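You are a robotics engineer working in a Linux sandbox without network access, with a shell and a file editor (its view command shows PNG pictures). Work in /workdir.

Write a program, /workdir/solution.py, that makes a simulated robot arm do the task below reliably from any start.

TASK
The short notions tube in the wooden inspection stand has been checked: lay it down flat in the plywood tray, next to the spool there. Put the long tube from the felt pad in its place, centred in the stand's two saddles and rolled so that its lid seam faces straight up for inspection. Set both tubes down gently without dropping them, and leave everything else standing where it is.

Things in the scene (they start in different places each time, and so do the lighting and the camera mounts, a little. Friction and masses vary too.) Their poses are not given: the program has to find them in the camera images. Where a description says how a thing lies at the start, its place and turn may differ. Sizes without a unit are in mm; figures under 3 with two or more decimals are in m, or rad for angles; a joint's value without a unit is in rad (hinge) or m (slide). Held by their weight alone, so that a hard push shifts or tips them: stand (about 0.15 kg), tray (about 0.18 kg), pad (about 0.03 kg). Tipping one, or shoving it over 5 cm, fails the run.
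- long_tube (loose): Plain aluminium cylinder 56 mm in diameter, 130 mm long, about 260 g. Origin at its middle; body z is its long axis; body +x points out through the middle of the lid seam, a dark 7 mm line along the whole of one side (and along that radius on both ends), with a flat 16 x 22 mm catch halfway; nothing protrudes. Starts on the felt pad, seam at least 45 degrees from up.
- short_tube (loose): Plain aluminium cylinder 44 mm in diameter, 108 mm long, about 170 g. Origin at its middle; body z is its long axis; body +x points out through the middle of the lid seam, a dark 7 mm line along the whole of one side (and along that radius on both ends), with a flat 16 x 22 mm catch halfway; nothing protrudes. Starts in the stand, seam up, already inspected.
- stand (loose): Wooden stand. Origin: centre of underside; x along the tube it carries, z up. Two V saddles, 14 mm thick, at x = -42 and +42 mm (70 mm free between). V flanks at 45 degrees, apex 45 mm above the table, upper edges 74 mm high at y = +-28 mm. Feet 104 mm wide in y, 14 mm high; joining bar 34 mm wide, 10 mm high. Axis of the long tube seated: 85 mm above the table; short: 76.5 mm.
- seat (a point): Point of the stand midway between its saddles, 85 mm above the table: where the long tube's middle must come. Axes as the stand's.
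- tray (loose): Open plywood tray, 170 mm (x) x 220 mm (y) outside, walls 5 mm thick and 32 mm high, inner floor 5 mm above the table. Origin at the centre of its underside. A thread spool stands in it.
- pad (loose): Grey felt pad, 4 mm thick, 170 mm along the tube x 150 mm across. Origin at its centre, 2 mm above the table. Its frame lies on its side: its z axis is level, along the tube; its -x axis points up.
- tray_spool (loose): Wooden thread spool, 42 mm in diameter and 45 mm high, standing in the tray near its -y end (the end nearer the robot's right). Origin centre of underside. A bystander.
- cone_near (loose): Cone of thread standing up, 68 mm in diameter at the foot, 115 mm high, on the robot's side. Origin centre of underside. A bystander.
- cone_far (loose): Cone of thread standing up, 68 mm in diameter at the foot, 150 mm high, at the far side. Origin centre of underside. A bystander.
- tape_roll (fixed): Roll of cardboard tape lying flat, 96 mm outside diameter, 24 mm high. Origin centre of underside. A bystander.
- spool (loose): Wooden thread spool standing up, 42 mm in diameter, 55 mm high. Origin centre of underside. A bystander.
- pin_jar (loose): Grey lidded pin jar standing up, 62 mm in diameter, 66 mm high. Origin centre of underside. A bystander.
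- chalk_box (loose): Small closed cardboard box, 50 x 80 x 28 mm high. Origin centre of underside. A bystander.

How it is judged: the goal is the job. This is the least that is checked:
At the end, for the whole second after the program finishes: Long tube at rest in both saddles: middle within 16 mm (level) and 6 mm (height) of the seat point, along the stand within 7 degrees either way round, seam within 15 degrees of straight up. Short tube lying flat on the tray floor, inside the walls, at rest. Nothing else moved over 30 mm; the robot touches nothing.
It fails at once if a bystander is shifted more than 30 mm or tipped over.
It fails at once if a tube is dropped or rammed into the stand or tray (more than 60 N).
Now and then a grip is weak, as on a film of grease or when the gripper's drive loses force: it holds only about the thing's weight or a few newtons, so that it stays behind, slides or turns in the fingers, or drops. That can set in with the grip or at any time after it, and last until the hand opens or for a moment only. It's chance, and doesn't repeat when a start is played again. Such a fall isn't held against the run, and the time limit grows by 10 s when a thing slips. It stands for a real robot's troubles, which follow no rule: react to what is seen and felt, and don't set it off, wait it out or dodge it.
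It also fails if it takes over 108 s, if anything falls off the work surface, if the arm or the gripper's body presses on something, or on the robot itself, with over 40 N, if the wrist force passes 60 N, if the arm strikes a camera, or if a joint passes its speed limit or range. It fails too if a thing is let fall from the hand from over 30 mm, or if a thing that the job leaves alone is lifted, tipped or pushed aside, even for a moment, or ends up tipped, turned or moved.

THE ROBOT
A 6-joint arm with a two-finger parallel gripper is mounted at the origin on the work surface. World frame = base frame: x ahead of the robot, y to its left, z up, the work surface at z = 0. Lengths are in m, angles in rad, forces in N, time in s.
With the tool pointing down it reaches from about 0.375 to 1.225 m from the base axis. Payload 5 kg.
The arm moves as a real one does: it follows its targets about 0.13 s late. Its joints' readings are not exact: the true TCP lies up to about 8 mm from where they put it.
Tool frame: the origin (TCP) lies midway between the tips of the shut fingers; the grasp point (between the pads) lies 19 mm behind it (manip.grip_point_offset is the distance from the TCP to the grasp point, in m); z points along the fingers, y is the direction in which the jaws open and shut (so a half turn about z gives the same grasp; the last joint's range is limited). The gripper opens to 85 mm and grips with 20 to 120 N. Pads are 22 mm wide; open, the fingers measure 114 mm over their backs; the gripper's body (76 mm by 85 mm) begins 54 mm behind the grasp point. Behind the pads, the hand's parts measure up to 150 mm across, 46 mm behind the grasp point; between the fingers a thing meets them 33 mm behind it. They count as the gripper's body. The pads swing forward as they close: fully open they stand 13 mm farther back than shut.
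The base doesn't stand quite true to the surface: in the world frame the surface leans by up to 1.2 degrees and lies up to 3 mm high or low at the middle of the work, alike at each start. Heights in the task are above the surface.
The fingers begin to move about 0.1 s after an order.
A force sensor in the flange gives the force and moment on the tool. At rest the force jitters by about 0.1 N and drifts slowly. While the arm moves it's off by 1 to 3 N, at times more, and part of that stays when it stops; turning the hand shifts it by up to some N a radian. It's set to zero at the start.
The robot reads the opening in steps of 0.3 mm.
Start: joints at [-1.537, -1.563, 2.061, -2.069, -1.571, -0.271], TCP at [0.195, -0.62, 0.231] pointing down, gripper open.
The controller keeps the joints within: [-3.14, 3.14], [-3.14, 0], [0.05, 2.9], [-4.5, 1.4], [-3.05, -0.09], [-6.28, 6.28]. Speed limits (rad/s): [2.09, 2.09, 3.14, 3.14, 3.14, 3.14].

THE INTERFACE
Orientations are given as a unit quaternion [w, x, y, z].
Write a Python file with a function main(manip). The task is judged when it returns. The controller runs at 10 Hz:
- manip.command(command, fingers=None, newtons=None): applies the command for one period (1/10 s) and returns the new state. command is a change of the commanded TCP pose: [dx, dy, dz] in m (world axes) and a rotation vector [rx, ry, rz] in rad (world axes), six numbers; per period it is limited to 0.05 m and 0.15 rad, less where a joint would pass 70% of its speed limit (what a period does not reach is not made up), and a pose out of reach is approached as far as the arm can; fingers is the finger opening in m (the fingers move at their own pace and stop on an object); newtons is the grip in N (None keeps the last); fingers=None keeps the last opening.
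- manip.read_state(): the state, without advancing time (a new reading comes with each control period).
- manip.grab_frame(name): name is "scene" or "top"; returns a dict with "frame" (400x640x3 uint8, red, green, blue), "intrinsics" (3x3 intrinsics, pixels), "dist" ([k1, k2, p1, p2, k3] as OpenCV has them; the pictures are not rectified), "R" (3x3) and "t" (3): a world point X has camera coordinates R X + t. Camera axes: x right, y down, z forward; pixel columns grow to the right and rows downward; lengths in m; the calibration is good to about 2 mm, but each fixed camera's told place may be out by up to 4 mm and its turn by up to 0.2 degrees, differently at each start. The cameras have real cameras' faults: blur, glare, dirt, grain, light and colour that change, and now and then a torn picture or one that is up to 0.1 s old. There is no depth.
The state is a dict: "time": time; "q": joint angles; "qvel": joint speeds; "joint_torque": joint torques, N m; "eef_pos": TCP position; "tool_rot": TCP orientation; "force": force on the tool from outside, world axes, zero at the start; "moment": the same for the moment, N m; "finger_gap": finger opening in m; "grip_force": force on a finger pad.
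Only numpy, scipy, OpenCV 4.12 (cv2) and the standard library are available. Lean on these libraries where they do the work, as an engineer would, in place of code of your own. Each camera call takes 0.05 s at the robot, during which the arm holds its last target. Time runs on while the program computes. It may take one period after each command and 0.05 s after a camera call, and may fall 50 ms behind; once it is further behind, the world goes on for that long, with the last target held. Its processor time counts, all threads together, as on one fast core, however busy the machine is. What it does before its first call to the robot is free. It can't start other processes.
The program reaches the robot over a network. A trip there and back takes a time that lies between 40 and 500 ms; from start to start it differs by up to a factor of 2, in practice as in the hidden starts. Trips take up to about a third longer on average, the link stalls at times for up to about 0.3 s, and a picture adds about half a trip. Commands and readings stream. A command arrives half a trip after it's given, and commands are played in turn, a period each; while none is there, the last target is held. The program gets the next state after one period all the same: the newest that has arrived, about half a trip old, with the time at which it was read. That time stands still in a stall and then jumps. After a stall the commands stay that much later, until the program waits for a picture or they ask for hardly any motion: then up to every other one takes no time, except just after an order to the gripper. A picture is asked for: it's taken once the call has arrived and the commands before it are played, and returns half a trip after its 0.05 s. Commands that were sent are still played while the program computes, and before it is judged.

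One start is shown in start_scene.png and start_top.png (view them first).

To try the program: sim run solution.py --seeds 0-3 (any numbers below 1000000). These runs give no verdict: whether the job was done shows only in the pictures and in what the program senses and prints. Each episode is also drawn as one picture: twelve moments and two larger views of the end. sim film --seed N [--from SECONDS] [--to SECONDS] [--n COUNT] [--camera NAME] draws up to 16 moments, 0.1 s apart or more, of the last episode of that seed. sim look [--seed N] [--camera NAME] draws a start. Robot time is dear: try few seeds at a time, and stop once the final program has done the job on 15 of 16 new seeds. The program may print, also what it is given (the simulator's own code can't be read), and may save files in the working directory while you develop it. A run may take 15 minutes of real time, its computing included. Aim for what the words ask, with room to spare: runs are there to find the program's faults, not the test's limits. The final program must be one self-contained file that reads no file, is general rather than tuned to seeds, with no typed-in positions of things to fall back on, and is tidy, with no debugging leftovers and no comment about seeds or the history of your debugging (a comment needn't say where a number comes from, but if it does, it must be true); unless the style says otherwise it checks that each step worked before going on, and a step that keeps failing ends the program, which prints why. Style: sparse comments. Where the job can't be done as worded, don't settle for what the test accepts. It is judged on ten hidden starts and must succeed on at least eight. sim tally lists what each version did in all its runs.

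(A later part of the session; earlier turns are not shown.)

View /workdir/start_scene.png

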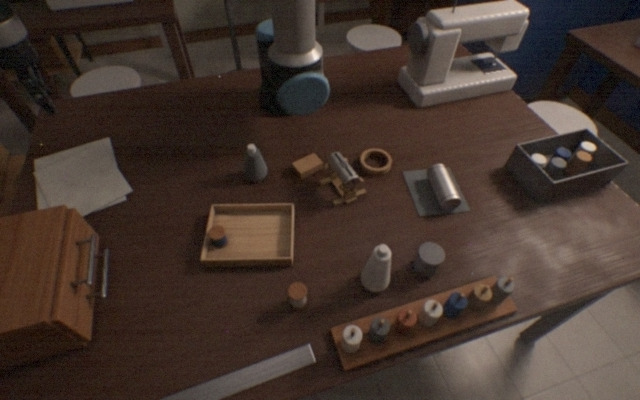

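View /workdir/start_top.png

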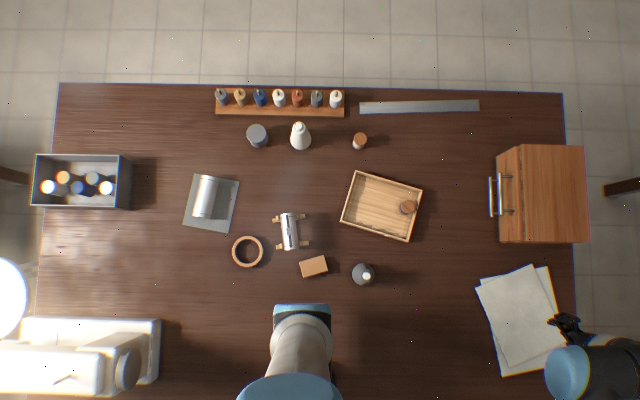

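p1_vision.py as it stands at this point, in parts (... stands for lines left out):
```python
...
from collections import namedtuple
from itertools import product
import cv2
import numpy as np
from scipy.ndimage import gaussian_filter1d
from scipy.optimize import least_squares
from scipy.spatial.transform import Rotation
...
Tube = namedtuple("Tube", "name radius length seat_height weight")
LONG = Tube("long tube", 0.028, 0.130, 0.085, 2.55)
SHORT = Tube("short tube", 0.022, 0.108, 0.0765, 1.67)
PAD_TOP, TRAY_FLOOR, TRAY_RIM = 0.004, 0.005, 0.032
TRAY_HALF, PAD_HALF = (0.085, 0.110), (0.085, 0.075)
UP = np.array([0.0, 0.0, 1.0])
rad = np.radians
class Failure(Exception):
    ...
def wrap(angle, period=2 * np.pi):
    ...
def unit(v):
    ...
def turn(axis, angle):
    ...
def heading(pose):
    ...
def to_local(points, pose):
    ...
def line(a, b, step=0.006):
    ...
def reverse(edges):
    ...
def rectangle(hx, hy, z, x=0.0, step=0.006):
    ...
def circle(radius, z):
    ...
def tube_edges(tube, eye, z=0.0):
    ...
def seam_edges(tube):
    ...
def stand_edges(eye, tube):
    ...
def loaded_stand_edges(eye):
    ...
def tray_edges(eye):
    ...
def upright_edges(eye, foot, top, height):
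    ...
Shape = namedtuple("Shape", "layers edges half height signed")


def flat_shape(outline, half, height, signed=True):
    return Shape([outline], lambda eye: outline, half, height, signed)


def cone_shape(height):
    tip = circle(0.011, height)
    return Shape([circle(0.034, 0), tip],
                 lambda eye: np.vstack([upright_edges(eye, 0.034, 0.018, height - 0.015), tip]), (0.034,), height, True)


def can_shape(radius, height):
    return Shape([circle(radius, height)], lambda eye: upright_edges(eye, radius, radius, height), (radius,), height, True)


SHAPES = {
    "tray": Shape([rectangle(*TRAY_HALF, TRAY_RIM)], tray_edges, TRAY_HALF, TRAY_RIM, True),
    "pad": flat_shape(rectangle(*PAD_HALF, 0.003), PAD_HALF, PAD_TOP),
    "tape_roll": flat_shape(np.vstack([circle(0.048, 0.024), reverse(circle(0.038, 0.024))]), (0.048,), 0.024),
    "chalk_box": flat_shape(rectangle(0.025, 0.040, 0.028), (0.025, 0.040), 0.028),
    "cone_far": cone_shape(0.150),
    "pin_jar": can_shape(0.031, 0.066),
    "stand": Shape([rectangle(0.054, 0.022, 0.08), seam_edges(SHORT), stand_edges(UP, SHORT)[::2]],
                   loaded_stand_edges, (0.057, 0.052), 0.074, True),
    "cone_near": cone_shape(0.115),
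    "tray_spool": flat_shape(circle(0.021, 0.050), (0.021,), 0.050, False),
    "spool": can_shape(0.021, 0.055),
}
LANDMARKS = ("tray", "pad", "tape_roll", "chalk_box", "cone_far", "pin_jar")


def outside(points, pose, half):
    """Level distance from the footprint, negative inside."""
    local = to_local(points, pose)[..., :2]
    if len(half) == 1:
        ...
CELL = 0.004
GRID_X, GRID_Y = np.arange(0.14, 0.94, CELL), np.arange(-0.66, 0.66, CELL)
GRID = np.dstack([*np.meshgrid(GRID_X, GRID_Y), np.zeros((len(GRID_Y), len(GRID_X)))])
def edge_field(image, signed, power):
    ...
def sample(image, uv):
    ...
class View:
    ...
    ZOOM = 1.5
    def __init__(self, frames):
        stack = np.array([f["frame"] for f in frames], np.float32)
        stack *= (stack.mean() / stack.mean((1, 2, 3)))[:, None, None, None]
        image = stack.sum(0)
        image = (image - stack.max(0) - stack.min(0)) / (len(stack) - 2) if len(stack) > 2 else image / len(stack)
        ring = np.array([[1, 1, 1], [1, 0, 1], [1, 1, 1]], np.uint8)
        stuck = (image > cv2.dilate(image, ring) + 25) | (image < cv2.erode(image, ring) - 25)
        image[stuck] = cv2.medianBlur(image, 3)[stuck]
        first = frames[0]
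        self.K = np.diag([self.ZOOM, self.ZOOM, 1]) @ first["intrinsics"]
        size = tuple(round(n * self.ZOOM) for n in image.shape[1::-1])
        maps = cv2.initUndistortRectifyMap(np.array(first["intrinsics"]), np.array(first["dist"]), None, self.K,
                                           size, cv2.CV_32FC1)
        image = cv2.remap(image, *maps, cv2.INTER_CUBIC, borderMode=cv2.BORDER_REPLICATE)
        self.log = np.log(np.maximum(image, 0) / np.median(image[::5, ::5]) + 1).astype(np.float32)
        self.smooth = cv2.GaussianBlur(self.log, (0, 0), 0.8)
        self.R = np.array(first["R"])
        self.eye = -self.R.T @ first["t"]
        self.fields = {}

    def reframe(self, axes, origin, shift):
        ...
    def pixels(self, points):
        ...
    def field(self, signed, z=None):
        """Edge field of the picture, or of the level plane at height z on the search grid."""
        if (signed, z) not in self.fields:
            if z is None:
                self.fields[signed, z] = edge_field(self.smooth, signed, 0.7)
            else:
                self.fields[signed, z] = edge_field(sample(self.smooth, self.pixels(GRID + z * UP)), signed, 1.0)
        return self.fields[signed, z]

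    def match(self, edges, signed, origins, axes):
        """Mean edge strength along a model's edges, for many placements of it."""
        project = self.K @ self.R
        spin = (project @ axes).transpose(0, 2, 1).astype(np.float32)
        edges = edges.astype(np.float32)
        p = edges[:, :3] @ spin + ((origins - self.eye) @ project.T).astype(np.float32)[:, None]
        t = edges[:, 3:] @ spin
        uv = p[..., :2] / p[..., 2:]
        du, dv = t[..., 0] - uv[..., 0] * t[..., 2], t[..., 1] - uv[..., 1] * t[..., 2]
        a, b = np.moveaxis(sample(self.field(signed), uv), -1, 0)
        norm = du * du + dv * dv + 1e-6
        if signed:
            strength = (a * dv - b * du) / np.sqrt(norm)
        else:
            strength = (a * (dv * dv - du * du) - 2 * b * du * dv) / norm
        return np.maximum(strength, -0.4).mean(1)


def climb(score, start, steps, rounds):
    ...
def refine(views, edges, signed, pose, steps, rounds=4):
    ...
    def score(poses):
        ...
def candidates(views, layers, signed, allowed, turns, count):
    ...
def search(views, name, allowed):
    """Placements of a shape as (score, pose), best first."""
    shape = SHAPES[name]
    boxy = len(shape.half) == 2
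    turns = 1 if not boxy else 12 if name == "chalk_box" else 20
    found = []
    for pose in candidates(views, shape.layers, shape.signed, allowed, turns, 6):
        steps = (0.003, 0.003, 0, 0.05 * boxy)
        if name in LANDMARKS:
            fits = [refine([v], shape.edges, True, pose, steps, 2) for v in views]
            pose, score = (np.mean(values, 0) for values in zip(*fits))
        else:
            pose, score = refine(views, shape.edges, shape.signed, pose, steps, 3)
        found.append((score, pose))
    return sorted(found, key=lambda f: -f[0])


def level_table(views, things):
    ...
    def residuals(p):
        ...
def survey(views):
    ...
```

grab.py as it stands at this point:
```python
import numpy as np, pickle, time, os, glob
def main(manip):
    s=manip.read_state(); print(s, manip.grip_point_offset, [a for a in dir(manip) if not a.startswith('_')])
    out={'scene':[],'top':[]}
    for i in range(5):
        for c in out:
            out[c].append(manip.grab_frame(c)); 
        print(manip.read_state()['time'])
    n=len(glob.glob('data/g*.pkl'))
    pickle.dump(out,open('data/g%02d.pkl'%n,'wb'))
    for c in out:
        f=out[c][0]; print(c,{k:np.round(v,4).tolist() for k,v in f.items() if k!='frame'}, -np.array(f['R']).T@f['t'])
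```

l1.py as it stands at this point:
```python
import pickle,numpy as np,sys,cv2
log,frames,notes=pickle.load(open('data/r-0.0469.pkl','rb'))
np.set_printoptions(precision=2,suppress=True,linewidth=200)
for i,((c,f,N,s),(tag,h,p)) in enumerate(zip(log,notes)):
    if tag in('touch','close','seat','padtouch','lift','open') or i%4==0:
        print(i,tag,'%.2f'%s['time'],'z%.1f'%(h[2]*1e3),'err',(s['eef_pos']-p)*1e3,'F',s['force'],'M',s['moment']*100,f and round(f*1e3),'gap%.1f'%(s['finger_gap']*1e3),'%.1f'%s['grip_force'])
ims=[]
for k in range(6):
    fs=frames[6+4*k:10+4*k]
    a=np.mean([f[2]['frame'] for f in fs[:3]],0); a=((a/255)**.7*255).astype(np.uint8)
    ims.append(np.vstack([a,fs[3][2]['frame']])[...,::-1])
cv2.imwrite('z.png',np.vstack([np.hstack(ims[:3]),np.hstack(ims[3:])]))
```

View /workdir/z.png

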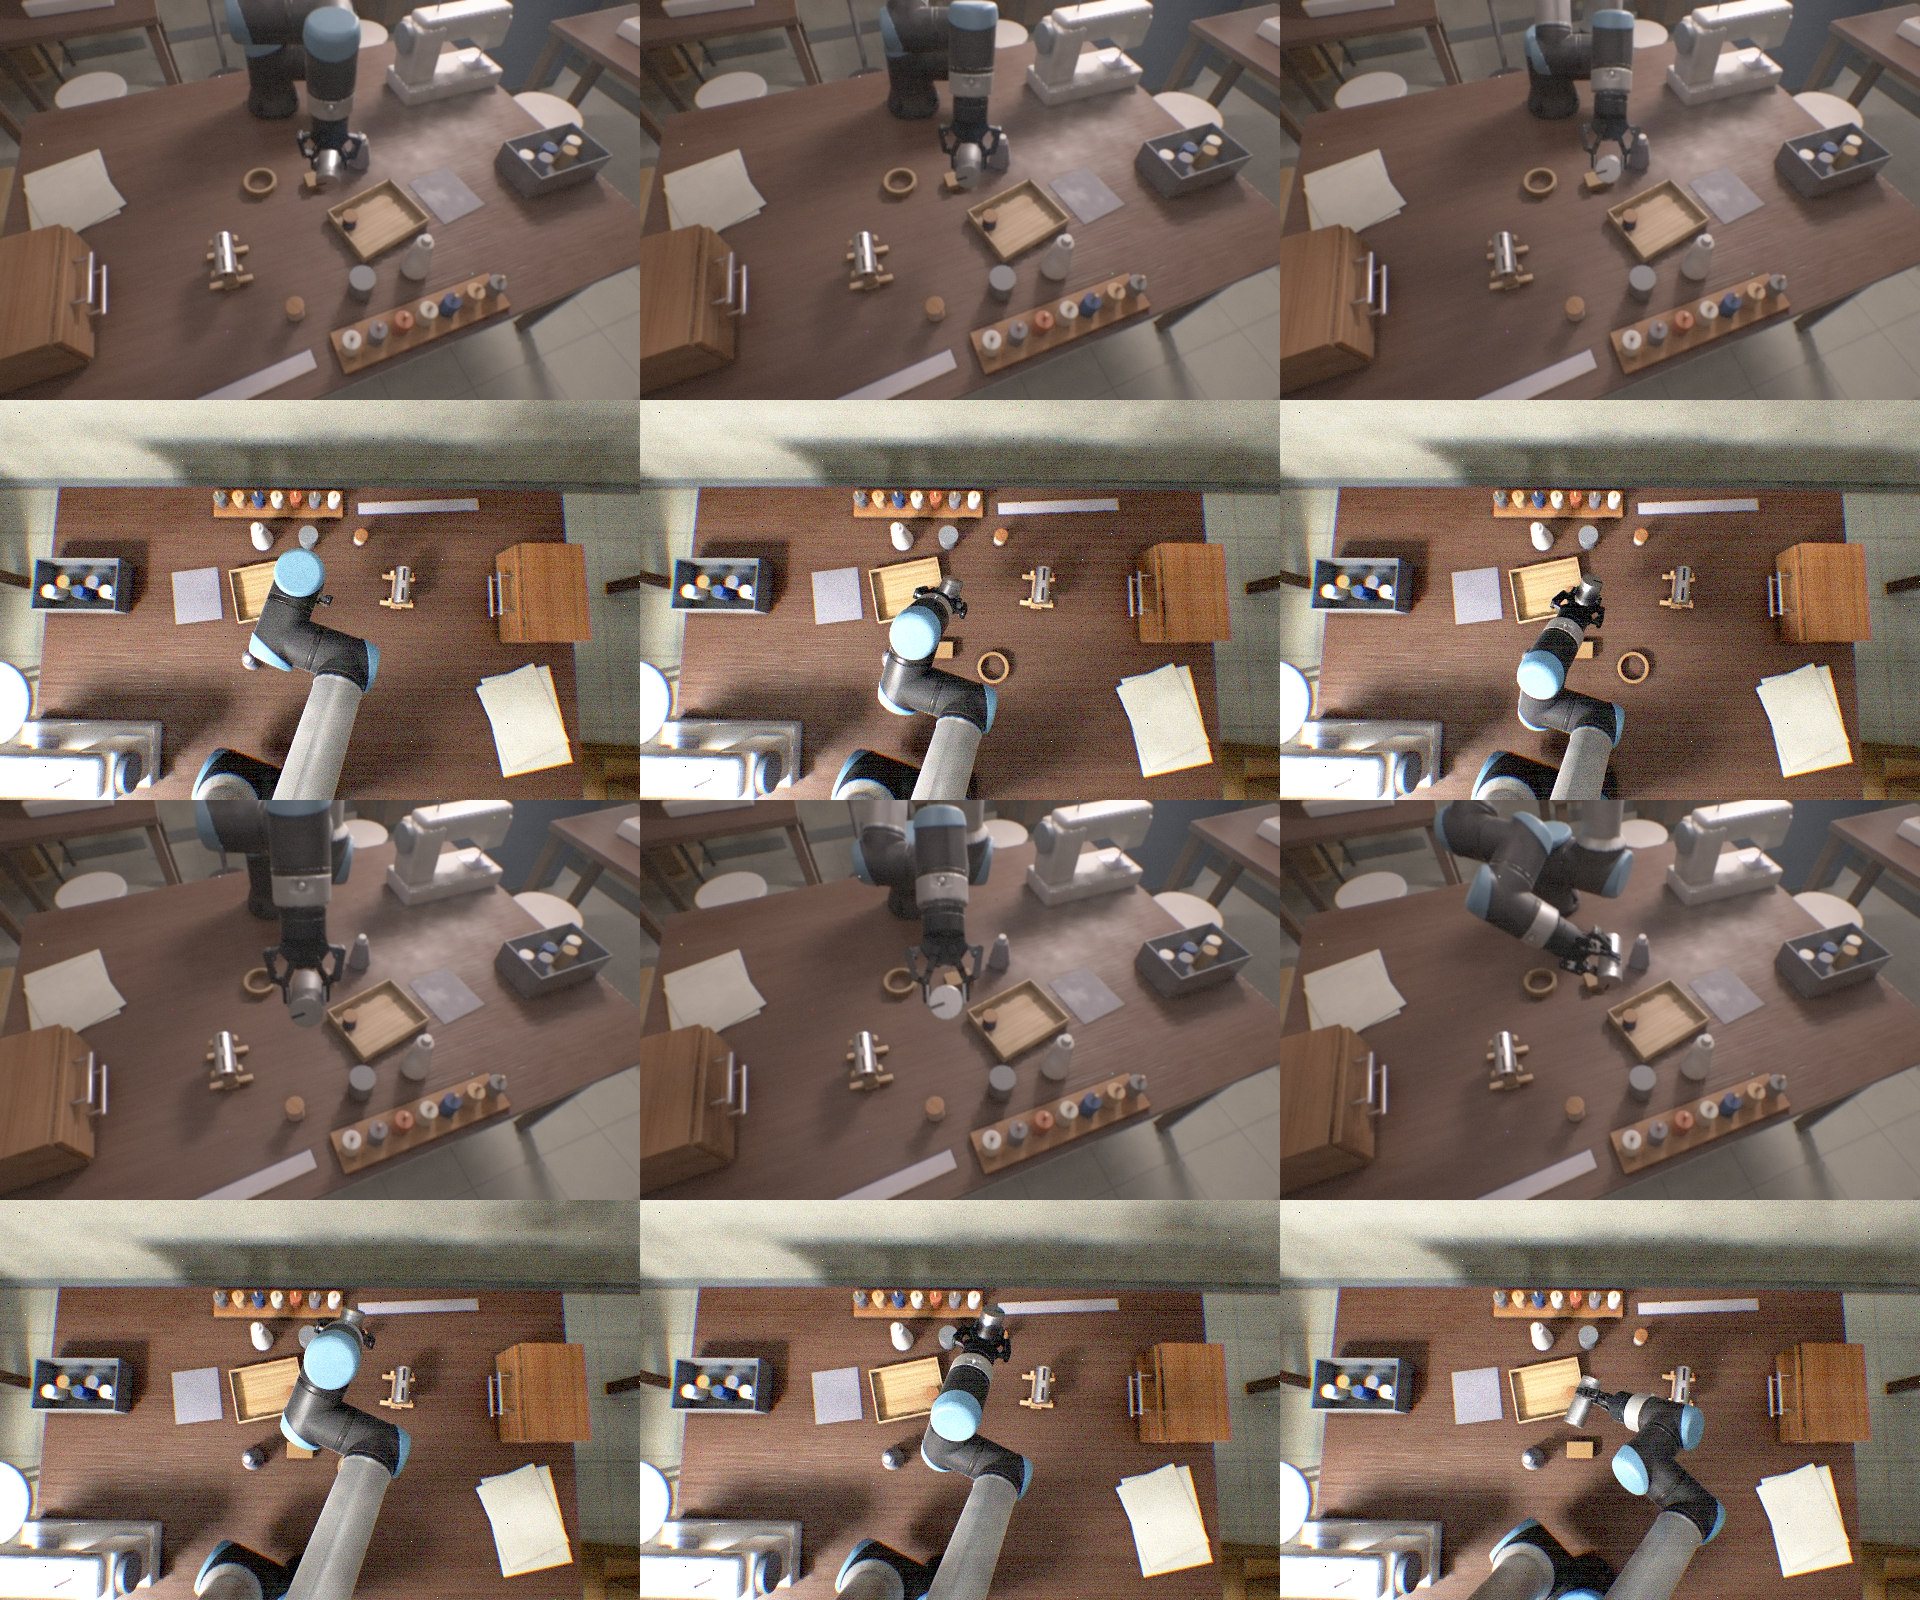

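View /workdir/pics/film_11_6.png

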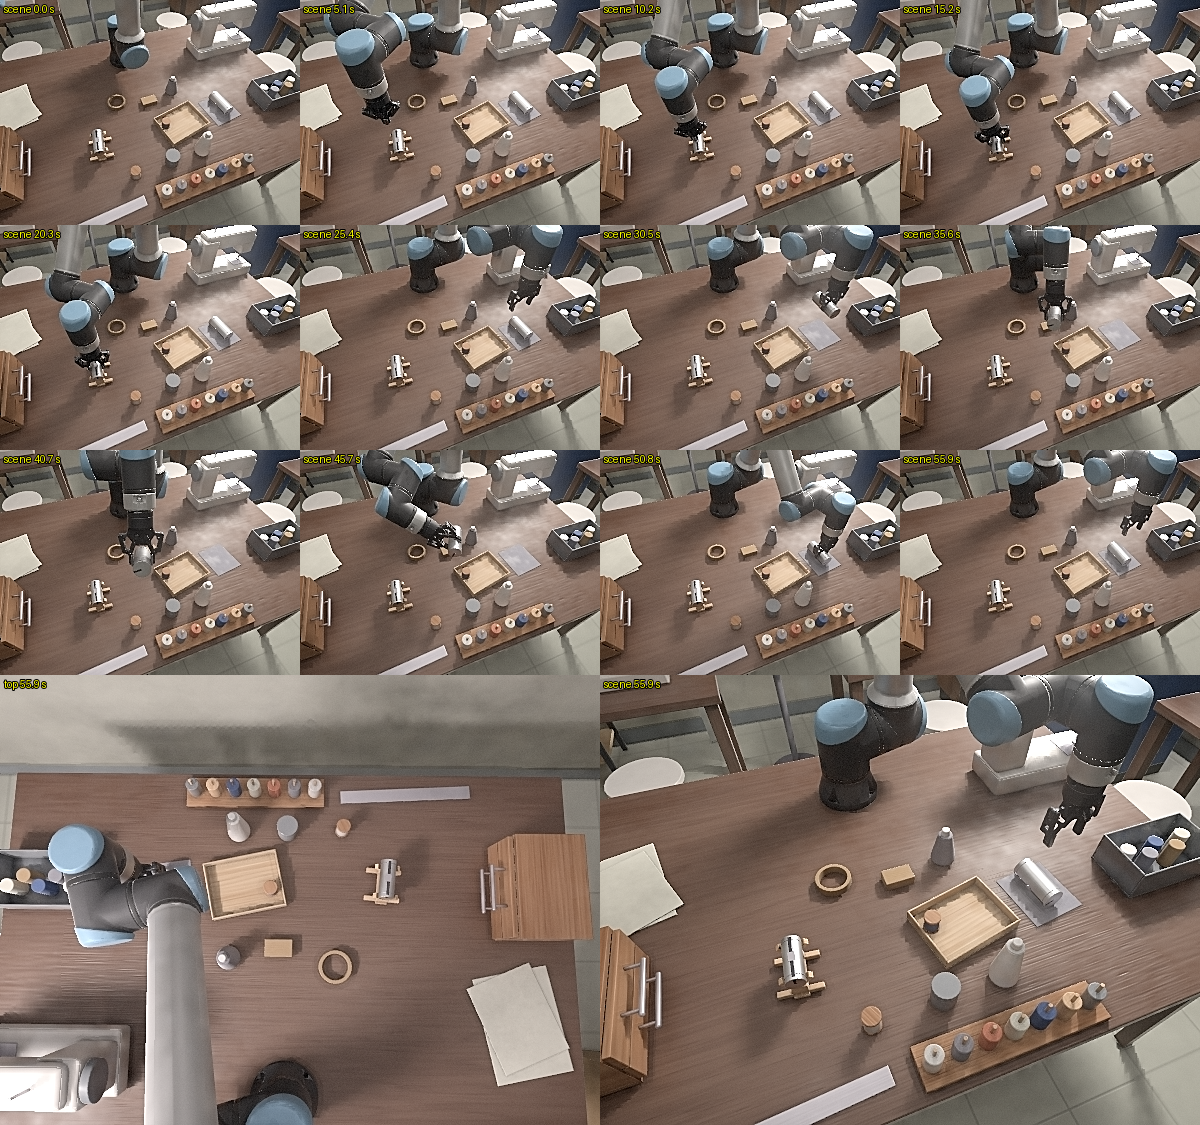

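```bash
cd /workdir; sim tally | tail -3; python3 - <<'E'
s=open('p1_vision.py').read()
s=s.replace('"chalk_box", "cone_far", "pin_jar")','"chalk_box", "pin_jar")')
s=s.replace("if name in LANDMARKS:\n            fits = [refine([v], shape.edges, True,","if name in LANDMARKS + (\"cone_far\",):\n            fits = [refine([v], shape.edges, True,")
s=s.replace('def cone_shape(height):','def cone_shape(height, signed):').replace('(0.034,), height, True)','(0.034,), height, signed)').replace('cone_shape(0.150)','cone_shape(0.150, True)').replace('cone_shape(0.115)','cone_shape(0.115, False)')
s=s.replace("        self.smooth =","        self.grey = np.log(np.maximum(image @ np.float32([0.2, 0.6, 0.2]), 0) + 0.3 * np.median(image[::5, ::5]))\n        self.smooth =")
open('p1_vision.py','w').write(s)
E
cat > p2_tubes.py <<'E'


# ---------------------------------------------------------------- tubes
# Roll is the turn about a tube's x axis, zero with the seam up.

ROLLS = rad(np.arange(-180, 180, 1.0))
RADIALS = np.stack([0 * ROLLS, -np.sin(ROLLS), np.cos(ROLLS)], 1)


def tube_details(tube, eye):
    """Outline, lid grooves and end face, for use without polarity."""
    r, h = tube.radius, tube.length / 2
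    facing = unit(eye * [0, 1, 1])
    edges = [tube_edges(tube, eye)]
    for end in (-1, 1):
        groove, rim = (circle(r, end * x)[:, [2, 0, 1, 5, 3, 4]] for x in (h - 0.007, h))
        edges.append(groove[groove[:, :3] @ facing > 0.3 * r])
        if end * unit(eye)[0] > 0.3:
            edges += [rim[rim[:, :3] @ facing < 0.2 * r]] * 2
    return np.vstack(edges)


def fit_tube(views, tube, pose, along, across, signed=False):
    """Best fit of a level tube within the given distances of `pose`."""
    edges = (lambda eye: tube_edges(tube, eye)) if signed else (lambda eye: tube_details(tube, eye))
    shifts = np.array([[a, b, 0] for a in np.arange(-along, along + 1e-6, 0.002)
                       for b in np.arange(-across, across + 1e-6, 0.002)])
    origins = pose[:3] + shifts @ heading(pose).T
    axes = np.broadcast_to(heading(pose), (len(origins), 3, 3))
    scores = sum(v.match(edges(to_local(v.eye, pose)), signed, origins, axes) for v in views)
    return refine(views, edges, signed, np.r_[origins[scores.argmax()], pose[3]], (0.001, 0.001, 0, 0.02), 3)


def side_seam(view, tube, pose):
    """Evidence for each roll: two dark dashes with the brighter catch between them."""
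    def brightness(start, stop):
        x = np.linspace(start, stop, 12)
        points = np.r_[-x, x][:, None, None] * [1, 0, 0] + tube.radius * RADIALS
        values = sample(view.grey, view.pixels(pose[:3] + points @ heading(pose).T))
        return gaussian_filter1d(values.mean(0), 3, mode="wrap")

    dashes, catch = brightness(0.016, tube.length / 2 - 0.012), brightness(0.001, 0.007)
    step = round(np.degrees(0.008 / tube.radius))
    line_depth = (np.roll(dashes, step) + np.roll(dashes, -step)) / 2 - dashes
    facing = RADIALS @ unit(to_local(view.eye, pose) * [0, 1, 1])
    return np.sqrt(np.maximum(line_depth, 0) * np.maximum(catch - dashes, 0)) * np.clip(4 * (facing - 0.3), 0, 1)


def end_seam(view, tube, centre, axes):
    """Evidence for each roll from the dark radius on the end face that is shown to the camera."""
    rim = circle(tube.radius, 0)[:, [2, 0, 1, 5, 3, 4]]
    centre = centre + axes[:, 0] * tube.length / 2
    span = np.arange(-0.018, 0.0181, 0.001)
    origins = centre + np.array(list(product([0], span, span))) @ axes.T
    scores = view.match(rim, False, origins, np.broadcast_to(axes, (len(origins), 3, 3)))
    centre = origins[scores.argmax()]
    tangents = np.cross([1, 0, 0], RADIALS)

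    def brightness(offset):
        points = np.linspace(0.006, tube.radius - 0.006, 10)[:, None, None] * RADIALS + offset * tangents
        return sample(view.grey, view.pixels(centre + points @ axes.T)).mean(0)

    left, right = brightness(-0.008), brightness(0.008)
    middle = np.mean([brightness(o) for o in (-0.002, 0, 0.002)], 0)
    return (left + right) / 2 - abs(left - right) / 4 - middle, centre


def peak(evidence):
    """Roll at the middle of the highest peak, and the peak's height."""
    best = evidence.argmax()
    offsets = wrap(ROLLS - ROLLS[best])
    weights = np.maximum(evidence - evidence[best] / 2, 0) * (abs(offsets) < rad(25)) + 1e-12
    return wrap(ROLLS[best] + offsets @ weights / weights.sum()), evidence[best]
E
cat > t3.py <<'E'
import pickle,glob,time,sys
exec(open('p1_vision.py').read().replace('print(','(lambda *a:0)(')+open('p2_tubes.py').read())
np.set_printoptions(precision=3,suppress=True)
def crop(v,P,edges,axes,s=5,w=44):
    im=(np.exp(v.log)-1); u0,v0=v.pixels(P).astype(int); k=im[v0-w:v0+w,u0-w:u0+w]
    k=((k/np.percentile(k,99.5)).clip(0,1)**.7*255).astype(np.uint8)[...,::-1]; k=cv2.resize(k,None,fx=s,fy=s,interpolation=cv2.INTER_CUBIC)
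    for u in (v.pixels(edges[:,:3]@axes.T+P)-[u0-w,v0-w]+.5)*s: cv2.circle(k,tuple(u.astype(int)),1,(0,255,0),-1)
    return k
if __name__=='__main__':
  rows=[]
  for p in sorted(glob.glob('data/g*.pkl'))[:10]:
    d=pickle.load(open(p,'rb'))
    views=[View(d[c][:3]) for c in ('top','scene')]
    th,_=survey(views); pose=th['pad']+[0,0,.032,0]
    f,sc=fit_tube(views,LONG,pose,.02,.03)
    print(p,'near',th['cone_near'][:2],search(views,'cone_near',GRID[...,0]<.45)[0][0].round(2),'tube',to_local(f[:3],pose)*1e3,np.degrees(f[3]-pose[3]).round(1),round(sc,2),end=' | ')
    for v in views:
        S=refine([v],lambda e:stand_edges(e,SHORT),True,th['stand'],(.001,.001,0,0))[0]
        a,b=peak(side_seam(v,SHORT,S+[0,0,.0765,0])); print('%.1f %.2f (%.1f)'%(np.degrees(a),b,to_local(S[:3],th['stand'])[1]*1e3),end=' ')
    for v in views:
        a,b=peak(side_seam(v,LONG,f)); print(' L %.0f %.2f'%(np.degrees(a),b),end=' ')
    print()
    rows.append(np.vstack([crop(v,f[:3],tube_details(LONG,to_local(v.eye,f)),heading(f),4,48) for v in views]))
  cv2.imwrite('z.png',np.vstack([np.hstack(rows[:5]),np.hstack(rows[5:])]))
  log,frames,notes=pickle.load(open('data/r-0.0469.pkl','rb'))
  views=[View([f[2] for f in frames[k:k+3]]) for k in (0,3)]; th,(ax,o,sh)=survey(views)
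  for k in range(5):
    fs=frames[6+4*k:9+4*k]; v=View([f[2] for f in fs]); v.reframe(ax,o,sh[1]); h=notes[fs[0][1]-1][1]; A=Rotation.from_euler('ZYX',h[3:]).as_matrix()
    ev,c=end_seam(v,LONG,h[:3],A); a,b=peak(ev); print(h,np.degrees(a),b,np.sort(ev[abs(wrap(ROLLS-a))>.6])[-1],(c-h[:3])@A)
E
python3 t3.py
```

View /workdir/z.png

```text
version 1, grab.py: 10 runs, on seeds 0-9; peak wrist force 0 N, highest fall 0 mm, largest shift of a thing to be left alone 0 mm
version 2, run.py: 1 runs, on seeds 6; peak wrist force 33 N, highest fall 0 mm, largest shift of a thing to be left alone 0 mm
The program as it stands hasn't run.
data/g00.pkl near [ 0.433 -0.153] 1.46 tube [ 0.015 18.353  0.   ] -6.0 0.78 | -0.6 0.54 (0.0) -1.0 0.34 (-0.2)  L -58 0.08  L 72 0.04 
data/g01.pkl near [ 0.414 -0.145] 1.4 tube [-10.107   8.895   0.   ] 1.1 0.81 | 2.1 0.27 (0.9) 3.4 0.48 (-0.2)  L 54 0.04  L 42 0.02 
data/g02.pkl near [0.427 0.177] 1.31 tube [-18.328 -23.867   0.   ] -0.3 0.75 | 3.7 0.49 (1.1) 4.7 0.60 (0.0)  L -29 0.02  L 17 0.09 
data/g03.pkl near [ 0.285 -0.179] 1.42 tube [13.805  8.295  0.   ] 0.3 0.83 | 2.1 0.62 (1.2) 8.1 0.46 (1.9)  L -57 0.08  L 5 0.03 
data/g04.pkl near [ 0.407 -0.137] 1.2 tube [-3.204  8.822  0.   ] -0.3 0.79 | 1.3 0.50 (0.5) 1.5 0.35 (0.0)  L -3 0.03  L -36 0.02 
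data/g05.pkl near [0.273 0.275] 0.76 tube [  5.861 -19.109   0.   ] 0.9 0.58 | 1.4 0.94 (1.0) 2.5 0.49 (0.1)  L -2 0.07  L -12 0.07 
data/g06.pkl near [0.378 0.168] 0.86 tube [-13.147  10.872   0.   ] 1.4 0.59 | 2.0 0.63 (0.4) 4.7 0.50 (-0.3)  L 49 0.01  L 100 0.11 
data/g07.pkl near [ 0.376 -0.16 ] 0.93 tube [-6.626 12.649  0.   ] 0.3 0.51 | 1.9 0.47 (0.1) 0.9 0.62 (0.4)  L -6 0.09  L 63 0.06 
data/g08.pkl near [ 0.376 -0.167] 1.15 tube [1.112 0.157 0.   ] 0.3 0.72 | 3.8 0.74 (0.7) 2.8 0.57 (0.2)  L 57 0.05  L 65 0.09 
data/g09.pkl near [0.375 0.172] 0.98 tube [-2.312  9.488  0.   ] -1.1 0.65 | 3.1 0.88 (1.3) 8.1 0.49 (1.3)  L 23 0.06  L -17 0.04 
[ 0.55  -0.     0.22  -0.387  0.     0.   ] 98.5569075820307 0.30104065 0.037833214 [ 0.065 -0.004  0.013]
[ 0.55   0.     0.22  -0.387 -0.4    0.   ] 112.48259608885148 0.34955096 0.02533245 [ 0.065 -0.004  0.004]
[ 0.55   0.     0.22  -0.387 -0.75   0.   ] 117.23123563212054 0.4061756 0.007956982 [ 0.065 -0.003 -0.002]
[ 0.7   -0.1    0.32  -0.296 -0.5    0.   ] 115.23945478828118 0.4222932 0.011958122 [ 0.065 -0.005  0.006]
[ 0.7   -0.1    0.32  -0.296 -0.9    0.   ] 112.61716322697677 0.4982705 0.007194042 [ 0.065 -0.006 -0.004]
```

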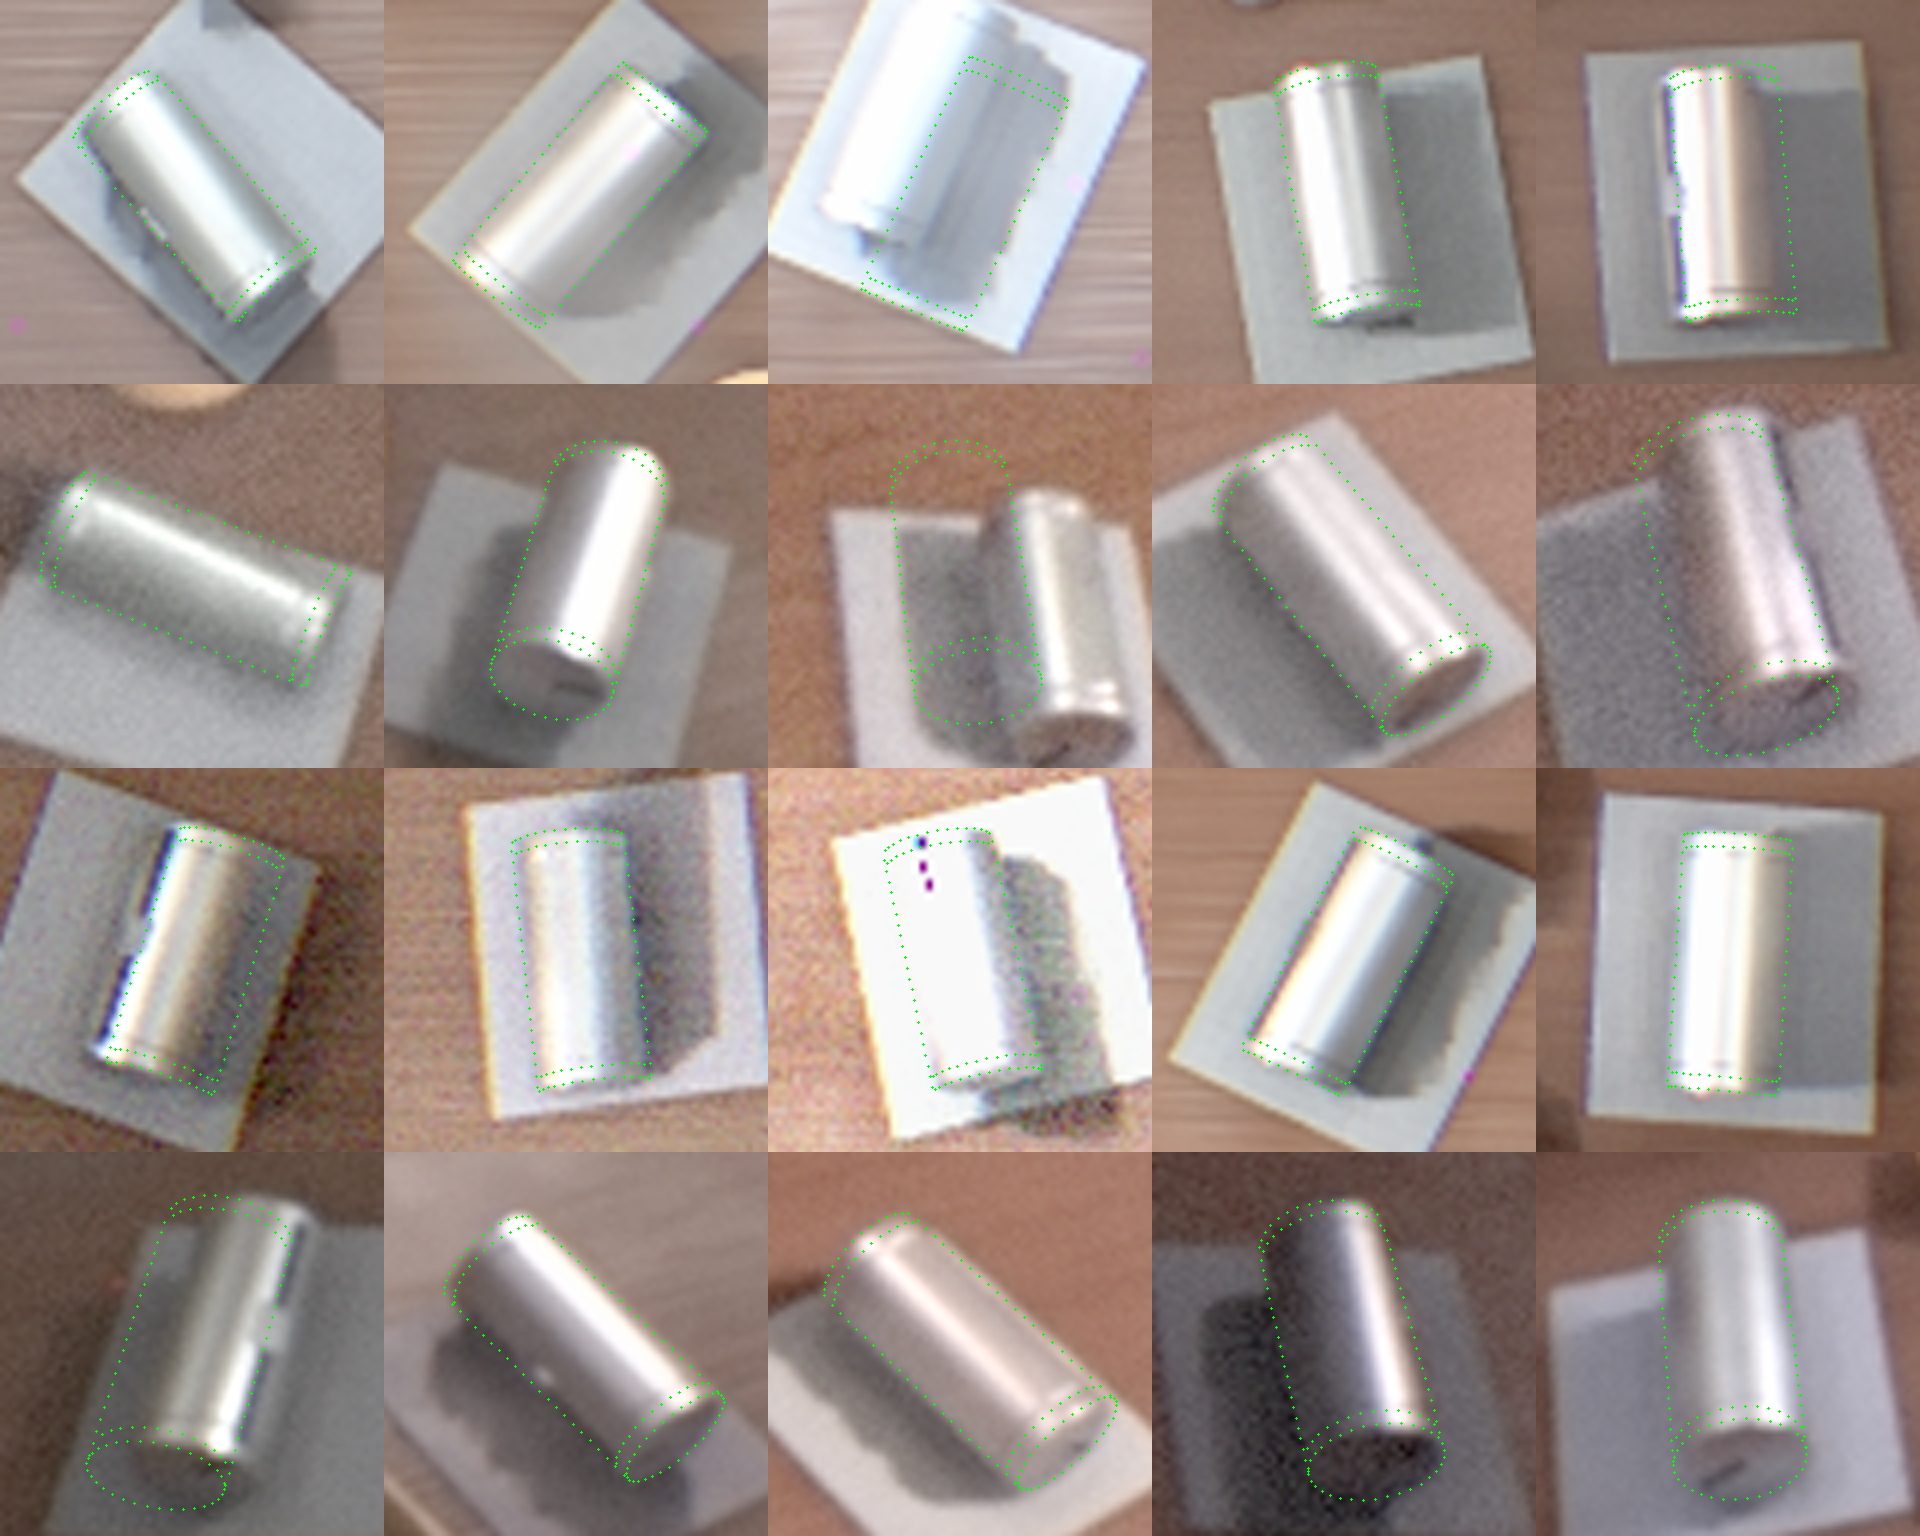

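```bash
cd /workdir; python3 - <<'E'
s=open('p1_vision.py').read()
s=s.replace("t = edges[:, 3:] @ spin","t = edges[:, 3:6] @ spin").replace("return np.maximum(strength, -0.4).mean(1)","strength = np.maximum(strength, -0.4)\n        return strength @ edges[:, 6] if edges.shape[1] > 6 else strength.mean(1)")
s=s.replace("edge_field(self.smooth, signed, 0.7)","edge_field(self.smooth, signed, 0.7 if signed else 0.9)")
open('p1_vision.py','w').write(s)
s=open('p2_tubes.py').read()
a=s.index('def tube_details'); b=s.index('def fit_tube')
s=s[:a]+'''def weighted(edges, weight):
    edges = np.vstack(edges)
    return np.c_[edges, np.full(len(edges), weight / len(edges))]


def tube_details(tube, eye):
    """Weighted edges without polarity: the outline, and lengthwise shading inside it but not around it."""
    r, h = tube.radius, tube.length / 2
    facing = unit(eye * [0, 1, 1])
    side, along = np.cross([1, 0, 0], facing), np.array([1.0, 0, 0])
    sides = [line(s * r * side - h * along, s * r * side + h * along, 0.01) for s in (-1, 1)]
    around = [line(s * d * side - h * along, s * d * side + h * along, 0.015)
              for s in (-1, 1) for d in (r + 0.006, r + 0.010)]
    shading, ends = [], []
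    for across in np.linspace(-0.9, 0.9, 11):
        surface = r * (across * side + np.sqrt(1 - across ** 2) * facing)
        shading.append(line(surface - h * along, surface + h * along, 0.013))
        around += [line(surface + end * (h + 0.005) * along, surface + end * (h + 0.015) * along) for end in (-1, 1)]
    for end in (-1, 1):
        rim = circle(r, end * (h - 0.001))[:, [2, 0, 1, 5, 3, 4]]
        ends.append(rim[(rim[:, :3] @ facing > 0) | (end * unit(eye)[0] > 0.3)])
    return np.vstack([weighted(sides, 0.4), weighted(ends, 1), weighted(shading, 1), weighted(around, -0.7)])


'''+s[b:]
open('p2_tubes.py','w').write(s)
s=open('t3.py').read().replace("crop(v,f[:3],tube_details(LONG,to_local(v.eye,f))","crop(v,f[:3],tube_edges(LONG,to_local(v.eye,f))").replace("S=refine([v],lambda e:stand_edges(e,SHORT),True,th['stand'],(.001,.001,0,0))[0]","S=th['stand']").replace(".02,.03)",".024,.03)")
open('t3.py','w').write(s)
E
python3 t3.py
```

View /workdir/z.png

```text
data/g00.pkl near [ 0.433 -0.153] 0.79 tube [ 0.046 19.06   0.   ] -6.0 1.37 | -0.6 0.54 (0.0) -0.3 0.34 (0.0)  L -56 0.09  L 73 0.04 
data/g01.pkl near [ 0.414 -0.145] 0.75 tube [-9.846  9.082  0.   ] 1.7 1.43 | -0.2 0.27 (0.0) 3.8 0.48 (0.0)  L 55 0.04  L 42 0.03 
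data/g02.pkl near [0.426 0.177] 0.68 tube [11.045 15.052  0.   ] -0.9 1.17 | 0.8 0.49 (0.0) 4.6 0.61 (0.0)  L 53 0.03  L 58 0.05 
data/g03.pkl near [ 0.284 -0.179] 0.8 tube [14.344  8.441  0.   ] 0.9 1.38 | -1.2 0.64 (0.0) 3.2 0.51 (0.0)  L -57 0.08  L 6 0.02 
data/g04.pkl near [ 0.407 -0.137] 0.65 tube [-3.472 18.47   0.   ] 0.3 1.31 | 0.1 0.54 (0.0) 1.6 0.41 (0.0)  L -62 0.39  L -57 0.29 
data/g05.pkl near [0.273 0.275] 0.5 tube [ 5.306 -5.04   0.   ] 0.9 1.1 | -1.2 0.97 (0.0) 2.3 0.54 (0.0)  L -59 0.56  L -63 0.51 
data/g06.pkl near [0.377 0.168] 0.56 tube [-13.059  11.643   0.   ] 1.1 1.2 | 0.7 0.76 (0.0) 5.4 0.57 (0.0)  L 51 0.02  L 102 0.09 
data/g07.pkl near [ 0.376 -0.16 ] 0.61 tube [-5.16  12.328  0.   ] 0.0 0.94 | 1.6 0.48 (0.0) -0.1 0.64 (0.0)  L -7 0.09  L 62 0.06 
data/g08.pkl near [ 0.376 -0.167] 0.64 tube [ 1.413 -0.53   0.   ] 1.1 1.22 | 2.0 0.78 (0.0) 2.6 0.63 (0.0)  L 55 0.04  L 63 0.10 
data/g09.pkl near [0.375 0.172] 0.53 tube [-1.74   9.761  0.   ] 0.0 1.24 | -0.4 0.90 (0.0) 4.9 0.51 (0.0)  L 24 0.06  L -15 0.04 
[ 0.55  -0.     0.22  -0.387  0.     0.   ] 99.95357890963848 0.30086517 0.038161755 [ 0.065 -0.005  0.013]
[ 0.55   0.     0.22  -0.387 -0.4    0.   ] 112.48259608885148 0.34955096 0.02533245 [ 0.065 -0.004  0.004]
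[ 0.55   0.     0.22  -0.387 -0.75   0.   ] 117.23123563212054 0.4061756 0.007956982 [ 0.065 -0.003 -0.002]
[ 0.7   -0.1    0.32  -0.296 -0.5    0.   ] 115.23945478828118 0.4222932 0.011958122 [ 0.065 -0.005  0.006]
[ 0.7   -0.1    0.32  -0.296 -0.9    0.   ] 112.61716322697677 0.4982705 0.007194042 [ 0.065 -0.006 -0.004]
```

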